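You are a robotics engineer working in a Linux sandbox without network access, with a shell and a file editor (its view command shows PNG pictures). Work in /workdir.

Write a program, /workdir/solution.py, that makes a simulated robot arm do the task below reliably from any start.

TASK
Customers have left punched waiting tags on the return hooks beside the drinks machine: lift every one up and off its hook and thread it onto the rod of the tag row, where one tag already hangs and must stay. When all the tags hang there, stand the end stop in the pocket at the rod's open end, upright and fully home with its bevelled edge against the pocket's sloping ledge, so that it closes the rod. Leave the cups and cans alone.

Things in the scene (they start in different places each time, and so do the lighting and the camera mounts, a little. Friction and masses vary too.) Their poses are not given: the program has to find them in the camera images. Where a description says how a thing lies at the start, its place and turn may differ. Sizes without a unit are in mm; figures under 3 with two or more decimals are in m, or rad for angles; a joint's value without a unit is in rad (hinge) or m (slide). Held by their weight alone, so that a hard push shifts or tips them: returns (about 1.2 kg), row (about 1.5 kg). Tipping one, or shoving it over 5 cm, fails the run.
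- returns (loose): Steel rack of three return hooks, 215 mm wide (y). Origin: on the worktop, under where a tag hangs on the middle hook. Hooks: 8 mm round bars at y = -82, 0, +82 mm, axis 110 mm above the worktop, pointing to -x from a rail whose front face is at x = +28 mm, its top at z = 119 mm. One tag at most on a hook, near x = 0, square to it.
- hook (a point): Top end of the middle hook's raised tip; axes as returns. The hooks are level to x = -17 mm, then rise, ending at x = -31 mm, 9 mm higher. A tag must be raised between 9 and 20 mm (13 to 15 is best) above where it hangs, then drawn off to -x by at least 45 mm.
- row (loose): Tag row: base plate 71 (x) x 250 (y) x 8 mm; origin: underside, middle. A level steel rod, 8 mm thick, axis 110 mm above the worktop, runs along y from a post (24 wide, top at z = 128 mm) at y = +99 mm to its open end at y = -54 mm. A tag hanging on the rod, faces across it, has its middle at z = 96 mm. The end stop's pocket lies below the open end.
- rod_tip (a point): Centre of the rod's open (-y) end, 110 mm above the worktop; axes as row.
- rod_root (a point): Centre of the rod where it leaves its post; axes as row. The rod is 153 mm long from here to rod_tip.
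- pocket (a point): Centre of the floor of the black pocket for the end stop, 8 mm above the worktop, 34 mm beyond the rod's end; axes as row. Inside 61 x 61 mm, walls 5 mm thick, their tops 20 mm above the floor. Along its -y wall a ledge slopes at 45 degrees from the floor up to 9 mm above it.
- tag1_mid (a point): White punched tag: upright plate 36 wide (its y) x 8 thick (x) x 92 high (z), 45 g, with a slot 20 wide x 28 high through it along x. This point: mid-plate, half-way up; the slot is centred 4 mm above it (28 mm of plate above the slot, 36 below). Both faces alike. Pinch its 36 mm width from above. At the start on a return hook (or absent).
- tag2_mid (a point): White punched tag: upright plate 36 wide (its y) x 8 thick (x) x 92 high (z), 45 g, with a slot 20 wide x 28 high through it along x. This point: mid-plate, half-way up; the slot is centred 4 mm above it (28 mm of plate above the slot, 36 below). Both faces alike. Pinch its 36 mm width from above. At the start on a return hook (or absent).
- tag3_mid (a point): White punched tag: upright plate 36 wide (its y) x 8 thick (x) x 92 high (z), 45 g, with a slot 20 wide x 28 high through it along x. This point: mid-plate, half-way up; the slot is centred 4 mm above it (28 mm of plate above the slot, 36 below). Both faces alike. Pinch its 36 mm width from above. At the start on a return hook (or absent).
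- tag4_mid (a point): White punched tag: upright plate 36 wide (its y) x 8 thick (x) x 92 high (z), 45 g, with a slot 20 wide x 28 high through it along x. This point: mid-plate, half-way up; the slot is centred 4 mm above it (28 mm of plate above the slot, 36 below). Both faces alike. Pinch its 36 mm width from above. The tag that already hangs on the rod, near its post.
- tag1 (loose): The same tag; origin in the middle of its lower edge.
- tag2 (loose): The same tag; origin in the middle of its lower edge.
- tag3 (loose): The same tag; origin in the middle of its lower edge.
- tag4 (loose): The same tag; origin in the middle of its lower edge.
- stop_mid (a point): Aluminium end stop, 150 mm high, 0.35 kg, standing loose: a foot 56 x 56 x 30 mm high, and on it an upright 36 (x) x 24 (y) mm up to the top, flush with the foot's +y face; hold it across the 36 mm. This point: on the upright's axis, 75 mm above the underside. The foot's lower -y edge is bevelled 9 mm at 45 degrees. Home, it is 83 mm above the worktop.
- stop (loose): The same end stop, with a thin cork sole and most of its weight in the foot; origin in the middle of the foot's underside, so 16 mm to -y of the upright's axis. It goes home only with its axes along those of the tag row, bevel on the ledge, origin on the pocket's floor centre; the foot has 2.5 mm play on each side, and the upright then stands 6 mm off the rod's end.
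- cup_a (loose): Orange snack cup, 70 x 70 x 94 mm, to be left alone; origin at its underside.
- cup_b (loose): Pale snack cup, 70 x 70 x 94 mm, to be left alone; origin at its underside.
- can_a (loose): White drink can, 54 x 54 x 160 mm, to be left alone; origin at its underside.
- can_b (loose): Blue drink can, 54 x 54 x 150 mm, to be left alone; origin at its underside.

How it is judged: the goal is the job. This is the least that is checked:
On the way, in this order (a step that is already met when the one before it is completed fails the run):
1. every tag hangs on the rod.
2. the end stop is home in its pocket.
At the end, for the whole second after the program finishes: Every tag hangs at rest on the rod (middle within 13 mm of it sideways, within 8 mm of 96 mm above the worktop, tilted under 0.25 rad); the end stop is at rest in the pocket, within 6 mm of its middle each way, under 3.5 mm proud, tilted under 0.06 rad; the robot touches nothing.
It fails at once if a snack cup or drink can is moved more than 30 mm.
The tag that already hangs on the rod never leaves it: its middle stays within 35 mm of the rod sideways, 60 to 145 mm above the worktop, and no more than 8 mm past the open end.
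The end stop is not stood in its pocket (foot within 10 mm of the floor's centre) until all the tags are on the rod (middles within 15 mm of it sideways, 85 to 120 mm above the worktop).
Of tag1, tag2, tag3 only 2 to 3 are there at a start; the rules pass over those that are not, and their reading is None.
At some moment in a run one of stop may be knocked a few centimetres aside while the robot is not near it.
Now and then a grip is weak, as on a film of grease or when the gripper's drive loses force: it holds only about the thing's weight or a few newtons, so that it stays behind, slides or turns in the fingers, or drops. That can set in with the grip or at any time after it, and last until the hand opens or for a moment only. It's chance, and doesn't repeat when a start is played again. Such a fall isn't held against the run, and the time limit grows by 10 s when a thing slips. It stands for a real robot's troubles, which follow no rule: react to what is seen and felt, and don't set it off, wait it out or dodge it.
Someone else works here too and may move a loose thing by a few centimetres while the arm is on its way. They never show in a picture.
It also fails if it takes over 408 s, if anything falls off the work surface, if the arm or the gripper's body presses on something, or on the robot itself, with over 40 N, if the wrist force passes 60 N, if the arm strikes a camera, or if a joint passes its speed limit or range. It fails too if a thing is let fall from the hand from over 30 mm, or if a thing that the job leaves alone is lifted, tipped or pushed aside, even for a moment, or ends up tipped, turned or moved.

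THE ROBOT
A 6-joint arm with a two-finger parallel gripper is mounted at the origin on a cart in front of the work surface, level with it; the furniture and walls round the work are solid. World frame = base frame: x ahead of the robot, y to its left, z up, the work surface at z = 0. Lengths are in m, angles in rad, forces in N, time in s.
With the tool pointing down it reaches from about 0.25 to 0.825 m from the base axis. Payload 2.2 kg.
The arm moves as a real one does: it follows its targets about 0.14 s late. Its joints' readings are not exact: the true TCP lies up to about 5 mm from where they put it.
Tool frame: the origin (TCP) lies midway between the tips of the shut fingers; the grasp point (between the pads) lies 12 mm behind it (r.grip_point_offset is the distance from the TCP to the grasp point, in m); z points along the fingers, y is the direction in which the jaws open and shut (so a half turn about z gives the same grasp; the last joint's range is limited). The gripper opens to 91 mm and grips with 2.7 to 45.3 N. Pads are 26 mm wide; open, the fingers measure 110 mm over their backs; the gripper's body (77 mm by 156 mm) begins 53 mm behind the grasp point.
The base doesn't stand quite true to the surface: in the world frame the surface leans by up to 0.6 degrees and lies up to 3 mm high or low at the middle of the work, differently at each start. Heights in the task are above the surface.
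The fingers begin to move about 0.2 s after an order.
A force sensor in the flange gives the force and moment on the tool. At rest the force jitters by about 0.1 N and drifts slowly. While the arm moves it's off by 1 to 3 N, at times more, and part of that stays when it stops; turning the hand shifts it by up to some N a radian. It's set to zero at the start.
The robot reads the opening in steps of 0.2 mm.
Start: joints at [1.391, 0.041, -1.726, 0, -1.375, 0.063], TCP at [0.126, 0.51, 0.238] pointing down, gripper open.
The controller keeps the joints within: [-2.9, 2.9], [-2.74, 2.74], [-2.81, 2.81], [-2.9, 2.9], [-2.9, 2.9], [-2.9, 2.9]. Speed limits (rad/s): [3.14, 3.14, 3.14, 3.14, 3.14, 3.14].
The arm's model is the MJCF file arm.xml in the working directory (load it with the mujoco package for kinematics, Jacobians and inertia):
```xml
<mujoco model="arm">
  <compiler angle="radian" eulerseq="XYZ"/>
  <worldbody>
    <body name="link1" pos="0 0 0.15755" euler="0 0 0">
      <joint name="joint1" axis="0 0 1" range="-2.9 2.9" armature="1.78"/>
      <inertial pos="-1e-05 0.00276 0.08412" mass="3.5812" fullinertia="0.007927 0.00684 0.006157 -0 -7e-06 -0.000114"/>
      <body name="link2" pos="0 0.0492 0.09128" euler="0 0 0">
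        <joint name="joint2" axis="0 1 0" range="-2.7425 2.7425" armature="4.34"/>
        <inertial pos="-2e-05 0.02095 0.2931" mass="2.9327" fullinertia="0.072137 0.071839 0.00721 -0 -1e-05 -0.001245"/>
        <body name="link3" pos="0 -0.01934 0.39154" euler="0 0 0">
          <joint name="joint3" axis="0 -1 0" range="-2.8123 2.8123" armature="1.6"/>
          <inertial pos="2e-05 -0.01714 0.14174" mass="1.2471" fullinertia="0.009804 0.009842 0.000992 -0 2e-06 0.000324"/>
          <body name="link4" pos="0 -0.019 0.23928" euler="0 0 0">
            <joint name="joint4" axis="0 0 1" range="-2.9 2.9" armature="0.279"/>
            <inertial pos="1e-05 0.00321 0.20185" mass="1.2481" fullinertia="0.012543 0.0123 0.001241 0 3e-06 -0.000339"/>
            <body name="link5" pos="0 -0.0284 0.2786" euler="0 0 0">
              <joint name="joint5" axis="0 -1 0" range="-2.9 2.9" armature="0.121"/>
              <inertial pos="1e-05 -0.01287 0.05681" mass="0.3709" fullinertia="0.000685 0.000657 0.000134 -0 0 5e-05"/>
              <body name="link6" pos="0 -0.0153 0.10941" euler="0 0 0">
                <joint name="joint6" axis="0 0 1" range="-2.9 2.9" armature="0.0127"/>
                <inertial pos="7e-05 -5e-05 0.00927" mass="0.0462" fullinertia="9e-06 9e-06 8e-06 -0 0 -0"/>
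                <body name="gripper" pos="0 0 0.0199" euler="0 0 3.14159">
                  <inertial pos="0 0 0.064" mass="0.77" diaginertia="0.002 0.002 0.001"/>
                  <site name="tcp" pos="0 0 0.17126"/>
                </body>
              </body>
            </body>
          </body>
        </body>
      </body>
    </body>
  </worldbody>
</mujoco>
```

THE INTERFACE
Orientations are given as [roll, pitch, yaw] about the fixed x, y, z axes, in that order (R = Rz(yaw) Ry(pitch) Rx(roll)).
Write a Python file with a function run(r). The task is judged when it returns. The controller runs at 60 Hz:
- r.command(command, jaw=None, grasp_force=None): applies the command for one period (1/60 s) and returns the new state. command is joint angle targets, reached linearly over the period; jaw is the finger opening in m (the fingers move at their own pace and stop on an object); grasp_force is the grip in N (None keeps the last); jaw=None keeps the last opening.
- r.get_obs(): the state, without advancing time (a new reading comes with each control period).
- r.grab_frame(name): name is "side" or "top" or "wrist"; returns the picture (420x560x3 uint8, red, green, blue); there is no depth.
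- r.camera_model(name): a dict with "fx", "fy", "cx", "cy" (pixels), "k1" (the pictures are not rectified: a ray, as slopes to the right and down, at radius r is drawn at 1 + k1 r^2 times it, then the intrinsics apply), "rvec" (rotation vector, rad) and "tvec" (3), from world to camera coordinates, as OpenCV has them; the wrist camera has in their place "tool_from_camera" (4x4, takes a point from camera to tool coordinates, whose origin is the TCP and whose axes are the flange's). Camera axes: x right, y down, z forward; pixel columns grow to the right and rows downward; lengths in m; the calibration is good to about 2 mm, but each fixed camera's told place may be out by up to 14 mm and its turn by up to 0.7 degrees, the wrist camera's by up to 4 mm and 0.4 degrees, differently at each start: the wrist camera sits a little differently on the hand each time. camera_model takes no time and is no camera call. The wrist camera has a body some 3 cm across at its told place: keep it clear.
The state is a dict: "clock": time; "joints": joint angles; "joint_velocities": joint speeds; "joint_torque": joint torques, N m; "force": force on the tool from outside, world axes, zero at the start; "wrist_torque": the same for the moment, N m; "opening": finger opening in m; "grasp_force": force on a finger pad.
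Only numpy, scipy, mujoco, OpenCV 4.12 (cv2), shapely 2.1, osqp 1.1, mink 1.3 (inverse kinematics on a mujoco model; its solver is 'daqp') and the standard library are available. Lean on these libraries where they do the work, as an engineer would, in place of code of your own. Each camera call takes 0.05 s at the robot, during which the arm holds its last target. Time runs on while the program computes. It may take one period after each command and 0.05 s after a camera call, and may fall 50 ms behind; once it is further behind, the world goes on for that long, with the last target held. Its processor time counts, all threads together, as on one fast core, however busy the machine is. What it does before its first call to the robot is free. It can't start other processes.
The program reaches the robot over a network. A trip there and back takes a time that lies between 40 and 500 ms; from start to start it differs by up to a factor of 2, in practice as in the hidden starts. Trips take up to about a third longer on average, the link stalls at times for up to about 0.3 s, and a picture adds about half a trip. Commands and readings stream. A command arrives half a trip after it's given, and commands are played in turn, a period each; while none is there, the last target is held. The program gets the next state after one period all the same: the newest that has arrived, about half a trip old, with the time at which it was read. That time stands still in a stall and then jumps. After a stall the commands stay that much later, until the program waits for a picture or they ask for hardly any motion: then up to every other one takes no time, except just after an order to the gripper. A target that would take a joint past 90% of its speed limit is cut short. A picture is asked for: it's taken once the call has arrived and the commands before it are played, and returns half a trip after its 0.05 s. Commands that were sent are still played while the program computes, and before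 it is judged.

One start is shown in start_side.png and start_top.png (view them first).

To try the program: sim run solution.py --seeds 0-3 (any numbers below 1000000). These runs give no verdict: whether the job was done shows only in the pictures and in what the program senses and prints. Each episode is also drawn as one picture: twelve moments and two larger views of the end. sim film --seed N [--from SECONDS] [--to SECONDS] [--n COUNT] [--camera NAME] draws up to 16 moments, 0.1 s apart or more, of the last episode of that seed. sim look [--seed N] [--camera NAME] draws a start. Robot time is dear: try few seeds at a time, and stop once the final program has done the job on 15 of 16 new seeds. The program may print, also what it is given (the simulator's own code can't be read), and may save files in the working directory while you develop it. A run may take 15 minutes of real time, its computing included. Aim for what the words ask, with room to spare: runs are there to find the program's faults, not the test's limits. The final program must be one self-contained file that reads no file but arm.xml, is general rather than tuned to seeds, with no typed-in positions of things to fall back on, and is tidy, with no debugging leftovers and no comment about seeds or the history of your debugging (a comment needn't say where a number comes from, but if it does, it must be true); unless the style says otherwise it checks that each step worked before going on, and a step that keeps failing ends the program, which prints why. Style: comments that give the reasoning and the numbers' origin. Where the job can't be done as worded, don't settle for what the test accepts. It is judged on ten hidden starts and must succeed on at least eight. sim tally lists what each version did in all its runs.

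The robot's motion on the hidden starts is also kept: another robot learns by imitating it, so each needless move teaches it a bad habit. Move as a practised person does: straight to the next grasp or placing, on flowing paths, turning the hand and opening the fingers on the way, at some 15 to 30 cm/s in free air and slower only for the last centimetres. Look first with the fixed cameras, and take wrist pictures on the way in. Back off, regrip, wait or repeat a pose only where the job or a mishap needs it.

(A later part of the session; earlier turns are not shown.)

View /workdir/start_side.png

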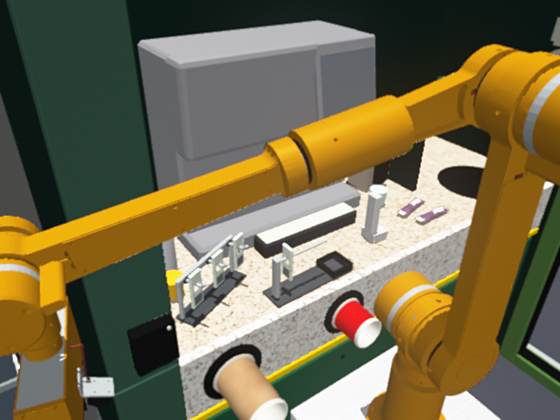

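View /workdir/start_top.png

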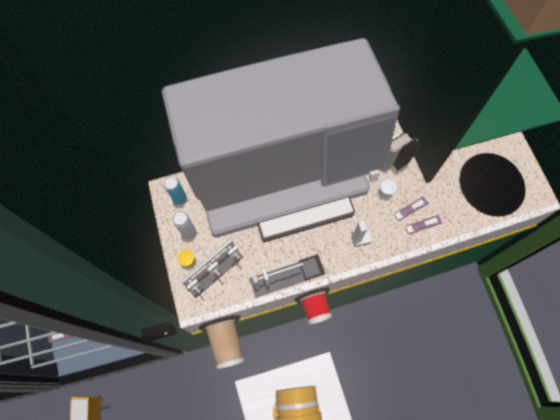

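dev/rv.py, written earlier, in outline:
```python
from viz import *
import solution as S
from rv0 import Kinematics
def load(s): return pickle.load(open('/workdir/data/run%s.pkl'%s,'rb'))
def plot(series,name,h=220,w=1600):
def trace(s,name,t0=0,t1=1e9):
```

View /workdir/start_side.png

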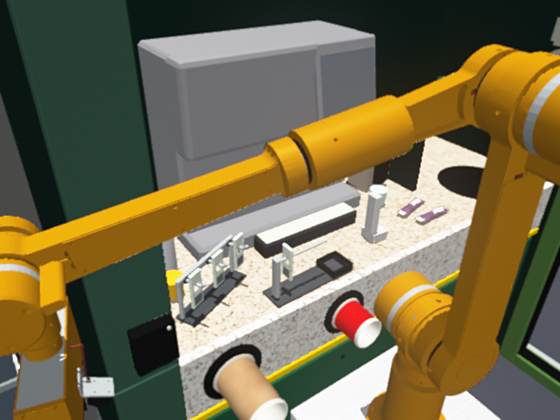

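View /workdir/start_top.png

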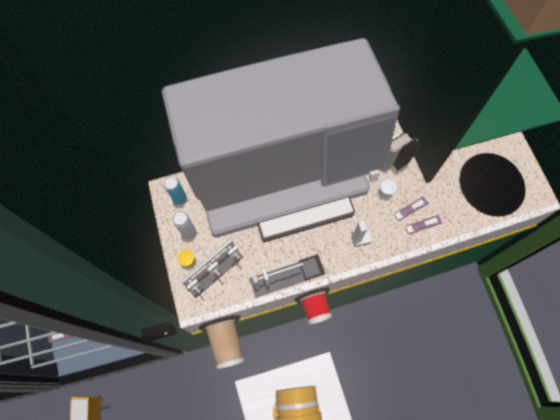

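```bash
cd /workdir; grep -i "upset" data/all.txt | sort | uniq -c | head -20; grep "held" data/all.txt | tail -60 | cut -c1-150; grep "hook" data/all.txt | awk '$NF>0.5' | tail -20; sim tally
```

```bash
cd /workdir/dev; cat rv0.py; python3 -c "
from rv import *
log,pics,fits=load(1)
m=pics[2][2]; print(m)
print([ (round(l[2]['clock'],2),l[1],round(l[2]['opening'],4),round(l[2]['grasp_force'],1)) for l in log if 6<l[2]['clock']<9][::3])
sheet(1,'../pics/a.png',None,1,4)
"
```

```text
      1   peaks (forces smoothed over 0.04 s; joint_speed as a share of its limit): {'wrist_N': 14.47, 'joint_speed': 0.52}; upsets: ['stop was moved 26 mm at 9.6 s']
      1   peaks (forces smoothed over 0.04 s; joint_speed as a share of its limit): {'wrist_N': 29.87, 'joint_speed': 0.6}; upsets: ['stop was moved 26 mm at 9.6 s']
    9.9 held [-3.7  0.  -1.7  1.  -6.   1.4] 0.77 15.00014953315258 0.03576
    20.2 held [-2.9  0.1 -2.7  1.2 -6.2 -0.6] 0.83 14.999992735683918 0.03576
    31.3 held [ 0.  14.2  1.9 90.   0.1  0.3] 0.81 25.00019073486328 0.03576
    32.9 held [ 0.3  0.9 -0.   4.9 -2.6 -1.4] 0.8 24.999770522117615 0.03576
    34.3 held [-0.2  1.4  0.5 11.3  1.3  0.1] 0.94 24.999322593212128 0.03576
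    10.3   held [-0.7  0.1 -0.7  1.5 -4.   3. ] 0.94 15.0 0.0358 [-1.7  0.4 -0.8]
    12.6   held [ 0.2 -0.   0.4  0.6  0.9  0.9] 0.92 15.0 0.0358 [-2.3  0.5 -0.5]
    21.0   held [ 1.1 -0.1 -0.8  0.3 -7.2  0.8] 0.93 15.0 0.0358 [-2.3  0.4 -0.5]
    23.1   held [-0.   0.   0.  -0.1 -0.8  1.8] 0.89 15.0 0.0358 [-1.9 -0.2 -0.3]
    32.5   held [-1.2 -0.2 -1.2 -1.7 -1.   0.6] 0.93 15.0 0.0358 [-1.9  0.6 -1. ]
    34.4   held [ 0.1  0.1  0.3  0.  -0.9  4.3] 0.88 15.0 0.0358 [-1.6 -0.2 -0.5]
    47.2   held [ 0.3 -1.5  2.4 -2.5 -1.1  0.1] 0.93 25.0 0.036 [-1.5  0.5 -3.9]
    49.0   held [  0.6  10.1   1.5  78.4  -6.7 -16.9] 0.66 25.0 0.036 [-1.7  0.9 -3.9]
    50.7   held [  0.2  -0.9   0.2 -10.4  -1.4  -2.2] 0.54 25.0 0.036 [-3.6  2.5  8.5]
    10.7   held [ -2.5   0.1  -2.9   1.7 -21.9   8.4] 0.8 15.0 0.0358 [ 0.6  0.4 -0.8]
    13.0   held [ 0.8 -0.1  1.5  0.7 15.7 -2.7] 0.88 15.0 0.0358 [ 0.5  0.7 -0.1]
    21.5   held [-1.2  0.3 -2.   3.5 -8.8  4.7] 0.82 15.0 0.0358 [-0.   0.8 -0.1]
    23.5   held [ 0.3 -0.2  0.7 -0.1  2.8  0.4] 0.81 15.0 0.0358 [ 0.7  0.7 -0.4]
    31.8   held [ -1.3   0.3  -2.2   3.5 -11.9   4.9] 0.83 15.0 0.0358 [ 0.1  0.6 -0.1]
    33.7   held [ 0.7 -0.2  1.9  0.2 24.9  2.8] 0.82 15.0 0.0358 [ 0.3  0.6 -0.8]
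    44.1   held [-0.   0.7  1.7  6.2  1.1  4.1] 0.85 25.0 0.036 [ 0.8  0.4 -2.5]
    45.9   held [ 0.1  0.1  1.   0.2 -0.8 -2.6] 0.88 25.0 0.036 [ 0.5  0.2 -3.1]
    47.5   held [-0.   0.5  0.3  2.5  0.2 -1.6] 0.97 25.0 0.036 [-0.2  0.2 -0.3]
    9.8   held [-1.5  0.  -1.9  0.  -9.   1.7] 0.81 15.0 0.0358 [-0.2  0.8  0.4]
    12.0   held [ 0.4 -0.1  1.   0.5  1.   0.5] 0.87 15.0 0.0358 [ 0.  -0.2  0.1]
    11.3   held [-1.4  0.  -1.4  0.7 -4.3  1.9] 0.93 15.0 0.0358 [ 0.1  1.2 -0.1]
    13.6   held [ 0.3 -0.2  0.5  2.9  3.7  2.6] 0.9 15.0 0.0358 [ 0.8  0.4 -0.5]
    22.3   held [ -1.4   0.1  -1.6   1.6 -10.    2.3] 0.91 15.0 0.0358 [ 0.6  1.2 -0.2]
    24.4   held [-0.2 -0.1  0.5  0.5 24.1  3.3] 0.74 15.0 0.0358 [ 0.5  0.4 -0.4]
    33.1   held [-0.7  0.  -0.9  0.8 -7.8  2.7] 0.94 15.0 0.0358 [ 0.3  0.9 -0.6]
    35.0   held [ 0.1 -0.1  1.7 -0.  -6.7 -0.3] 0.68 15.0 0.0358 [ 0.7  1.3 -0.5]
    46.3   held [ 0.2  0.7 -0.4 -7.  -1.6  0.6] 0.8 25.0 0.036 [-5.3  3.9 -3.3]
    48.2   held [ 0.1 -1.1  1.3 -9.3 -0.3  0.9] 0.88 25.0 0.036 [-5.3  3.6 -2.9]
    49.8   held [-0.1 -0.2  0.3 -2.4  1.  -0.1] 0.96 25.0 0.036 [-8.   3.6  8.3]
    10.3   held [-0.  -0.1 -0.1 -0.1 -0.8  0. ] 0.93 15.0 0.0358 [-1.6  0.5 -0.3]
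    12.7   held [-0.  -0.   0.1 -0.  -1.7  0.1] 0.9 15.0 0.0358 [-3.6  1.1  6.8]
    20.9   held [ 1.3 -0.1 -0.3 -0.1 -7.8  0.1] 0.9 15.0 0.0358 [-2.   0.4 -0. ]
    23.2   held [-0.1  0.   0.1  0.  -0.2  0. ] 0.89 15.0 0.0358 [-1.8  0.1  0.4]
    32.3   held [ 0.2 -0.   0.3 -0.  -7.1  0.2] 0.92 15.0 0.0358 [-1.6  0.6 -0.7]
    34.4   held [-0.2  0.   0.1  0.  -0.2  0.2] 0.96 15.0 0.0358 [-1.8  0.2  0.7]
    10.7   held [-0.4  0.  -0.1  0.1 -1.9  0.4] 0.81 15.0 0.0358 [ 0.7  0.6 -0.6]
    13.2   held [-0.1 -0.   0.   0.  -0.8  0.1] 0.88 15.0 0.0358 [0.8 0.2 2.3]
    21.3   held [ 0.2  0.2 -0.1  0.3 -5.   0.4] 0.8 15.0 0.0358 [ 0.9  0.5 -0.6]
    23.6   held [-0.1 -0.   0.  -0.   0.4  0.2] 0.88 15.0 0.0358 [1.5 0.8 3.6]
    31.6   held [ 0.1  0.1 -0.   0.2 -5.8  0.3] 0.81 15.0 0.0358 [0.2 0.1 0.1]
    33.7   held [-0.2 -0.   0.1 -0.   0.1  0. ] 0.9 15.0 0.0358 [-1.2  1.2  7.7]
    43.9   held [-0.1  0.2  0.2  3.4  0.4 -0. ] 0.78 25.0 0.036 [ 1.1 -0.2 -3.1]
    45.6   held [ 0.   0.1  0.3  1.9  0.1 -0.1] 0.81 25.0 0.036 [ 1.3  0.8 -3.2]
    47.2   held [-0.  -0.1  0.3  0.3  0.1 -0.2] 0.87 25.0 0.036 [ 0.5  0.7 -2.9]
    10.0   held [-0.2  0.  -0.   0.  -3.1  0.3] 0.77 15.0 0.0358 [-0.3  1.1 -0.5]
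    12.5   held [-0.1 -0.   0.2 -0.  -1.8  0.1] 0.89 15.0 0.0358 [-1.6  0.2  4.3]
    23.4   held [ 0.5  0.1  0.1  0.1 -3.6  0.1] 0.25 14.4 0.0384 [ 0.2  0.4 -0.6]
    25.6   held [  0.1  -1.1  12.7  -1.  231.9  -1.1] 0.5 14.4 0.0384 [-1.5 -0.2  1.4]
    34.5   held [ 0.1  0.4  0.4  0.4 -0.4  0.7] 0.73 24.9 0.036 [ 0.6  0.2 -2.8]
    36.2   held [ 0.  -0.5  0.5 -3.8 -0.3  0.1] 0.85 24.9 0.036 [ 0.4  0.3 -2.8]
    37.8   held [ 0.  -0.2  0.5 -1.3 -0.3  0.3] 0.84 24.9 0.036 [ 0.3  0.3 -3.4]
    10.1   held [-0.2 -0.2 -0.1 -0.3 -5.9  0.2] 0.84 15.0 0.0358 [ 1.5 -0.9  0.1]
    12.5   held [-0.  -0.1  0.1 -0.2 -2.1 -0. ] 0.8 15.0 0.0358 [ 1.3 -0.5  1. ]
    22.1   held [  0.6  -0.8  16.5   7.4 350.3 -33.5] 0.39 14.4 0.0379 [1.6 0.1 0.7]
    24.5   held [ 0.3  0.  -0.  -0.  -0.1 -0.1] 0.33 14.4 0.0379 [ 1.9 -1.1  1. ]
    6.1   hook -82 [ 3.1 -0.1 -0.   1.5 -2.9  0.9] 0.73
    6.1   hook 0 [ 2.2 -0.2 -0.1 -2.8 -7.3 11. ] 0.81
    17.5   hook 0 [ 2.  -0.1 -0.2  0.6 -5.6 -1.3] 0.78
    17.5   hook 82 [-0.2  0.1 -0.1  5.6 -4.3 11.3] 0.86
    28.3   hook 82 [-0.3  0.  -0.2 -0.6 -8.   1.4] 0.87
    5.3   hook -82 [  1.1   0.2  -0.2   4.6  -3.7 -12.6] 0.82
    5.3   hook 0 [-4.8 -0.1 -0.6  0.5 -0.6 -4.8] 0.86
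    5.3   hook 82 [ 5.3 -0.  -0.3  7.9 -1.8 11.6] 0.8
    16.0   hook -82 [ 1.  -0.  -0.6 -0.3 -4.3 -2.1] 0.82
    26.6   hook 82 [ 5.4 -0.2 -0.2  2.8 -3.2 -0.6] 0.86
    5.8   hook -82 [-0.7 -0.   0.1  3.9 -4.8  4.7] 0.59
    5.8   hook 0 [ 3.8 -0.3 -0.1  5.9 -2.8  2.9] 0.82
    16.4   hook 0 [ 3.6 -0.  -0.3  7.8 -5.5  0.4] 0.64
    16.4   hook 82 [-4.8 -0.2 -0.1 10.9 -3.   9.9] 0.87
    26.8   hook 82 [-4.9 -0.  -0.2  5.3 -5.1  4. ] 0.81
    4.5   hook 0 [ 1.  -0.2 -0.1  1.8 -5.  -8.2] 0.88
    4.5   hook 82 [ -2.3   0.5   0.5  -2.8  -6.9 -26.2] 0.77
    15.7   hook 82 [ -2.4   0.    0.9  21.8  -4.3 -29.5] 0.74
    5.0   hook -82 [  1.7   0.3  -0.2  -2.7 -12.5   7.8] 0.68
    16.0   hook 82 [ -4.3  -0.5   0.6  10.5  -8.8 -23. ] 0.73
version 1, dev/probe0.py: 8 runs, on seeds 0-7; peak wrist force 0 N, highest fall 0 mm, largest shift of a thing to be left alone 0 mm
version 2, dev/probe1.py: 1 runs, on seeds 0; peak wrist force 9 N, highest fall 0 mm, largest shift of a thing to be left alone 0 mm
version 3, dev/rec.py: 2 runs, on seeds 0-1; peak wrist force 41 N, highest fall 0 mm, largest shift of a thing to be left alone 1 mm
version 4, dev/probe2.py: 2 runs, on seeds 0-1; peak wrist force 1 N, highest fall 0 mm, largest shift of a thing to be left alone 0 mm
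version 5, dev/probe3.py: 1 runs, on seeds 0; peak wrist force 1 N, highest fall 0 mm, largest shift of a thing to be left alone 0 mm
version 6, dev/rec.py: 4 runs, on seeds 0-1,102,110; peak wrist force 14 N, highest fall 0 mm, largest shift of a thing to be left alone 1 mm
version 7, dev/probe2.py: 2 runs, on seeds 0-1; peak wrist force 1 N, highest fall 0 mm, largest shift of a thing to be left alone 0 mm
version 8, dev/rec.py: 4 runs, on seeds 0-1,102,146; peak wrist force 30 N, highest fall 1 mm, largest shift of a thing to be left alone 2 mm
The program as it stands hasn't run.
```

```text
from viz import *
import os,solution as S
_K=S.Kinematics
def Kinematics():
    d=os.getcwd(); os.chdir('/workdir'); k=_K(); os.chdir(d); return k
{'fx': 373.47775658879857, 'fy': 373.47775658879857, 'cx': 278.4466588167323, 'cy': 208.86900556436754, 'k1': -0.08355411507292755, 'tool_from_camera': array([[ 0.  , -0.96, -0.28,  0.08],
       [ 1.  , -0.  ,  0.  ,  0.01],
       [-0.  , -0.28,  0.96, -0.15],
       [ 0.  ,  0.  ,  0.  ,  1.  ]])}
[(6.01, None, 0.0581, 0.0), (6.05, None, 0.0581, 0.0), (6.1, None, 0.0581, 0.0), (6.13, None, 0.0581, 0.0), (6.18, None, 0.0581, 0.0), (6.25, None, 0.0581, 0.0), (6.28, None, 0.0581, 0.0), (6.32, None, 0.0581, 0.0), (6.37, None, 0.0581, 0.0), (6.44, None, 0.0581, 0.0), (6.49, None, 0.0581, 0.0), (6.54, None, 0.0581, 0.0), (6.59, None, 0.0581, 0.0), (6.64, 0.0, 0.0581, 0.0), (6.68, None, 0.0581, 0.0), (6.73, None, 0.0581, 0.0), (6.8, None, 0.0581, 0.0), (6.84, None, 0.0581, 0.0), (6.89, None, 0.0581, 0.0), (6.96, None, 0.0581, 0.0), (7.01, None, 0.0581, 0.0), (7.05, None, 0.0581, 0.0), (7.1, None, 0.0581, 0.0), (7.15, None, 0.0576, 0.0), (7.2, None, 0.0542, 0.0), (7.25, None, 0.0494, 0.0), (7.28, None, 0.0461, 0.0), (7.33, None, 0.0406, 0.0), (7.38, None, 0.0358, 15.0), (7.43, None, 0.0358, 15.0), (7.47, None, 0.0358, 15.0), (7.52, None, 0.0358, 15.0), (7.61, None, 0.0358, 15.0), (7.66, None, 0.0358, 15.0), (7.71, None, 0.0358, 15.0),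 (7.76, None, 0.0358, 15.0), (7.81, None, 0.0358, 15.0), (7.83, None, 0.0358, 15.0), (7.83, None, 0.0358, 15.0), (7.88, None, 0.0358, 15.0), (8.0, None, 0.0358, 15.0), (8.03, None, 0.0358, 15.0), (8.08, None, 0.0358, 15.0), (8.16, None, 0.0358, 15.0), (8.19, None, 0.0358, 15.0), (8.23, None, 0.0358, 15.0), (8.28, None, 0.0358, 15.0), (8.34, None, 0.0358, 15.0), (8.41, None, 0.0358, 15.0), (8.46, None, 0.0358, 15.0), (8.47, None, 0.0358, 15.0), (8.53, None, 0.0358, 15.0), (8.6, None, 0.0358, 15.0), (8.65, None, 0.0358, 15.0), (8.68, None, 0.0358, 15.0), (8.73, None, 0.0358, 15.0), (8.78, None, 0.0358, 15.0), (8.84, None, 0.0358, 15.0), (8.89, None, 0.0358, 15.0), (8.95, None, 0.0358, 15.0)]
```

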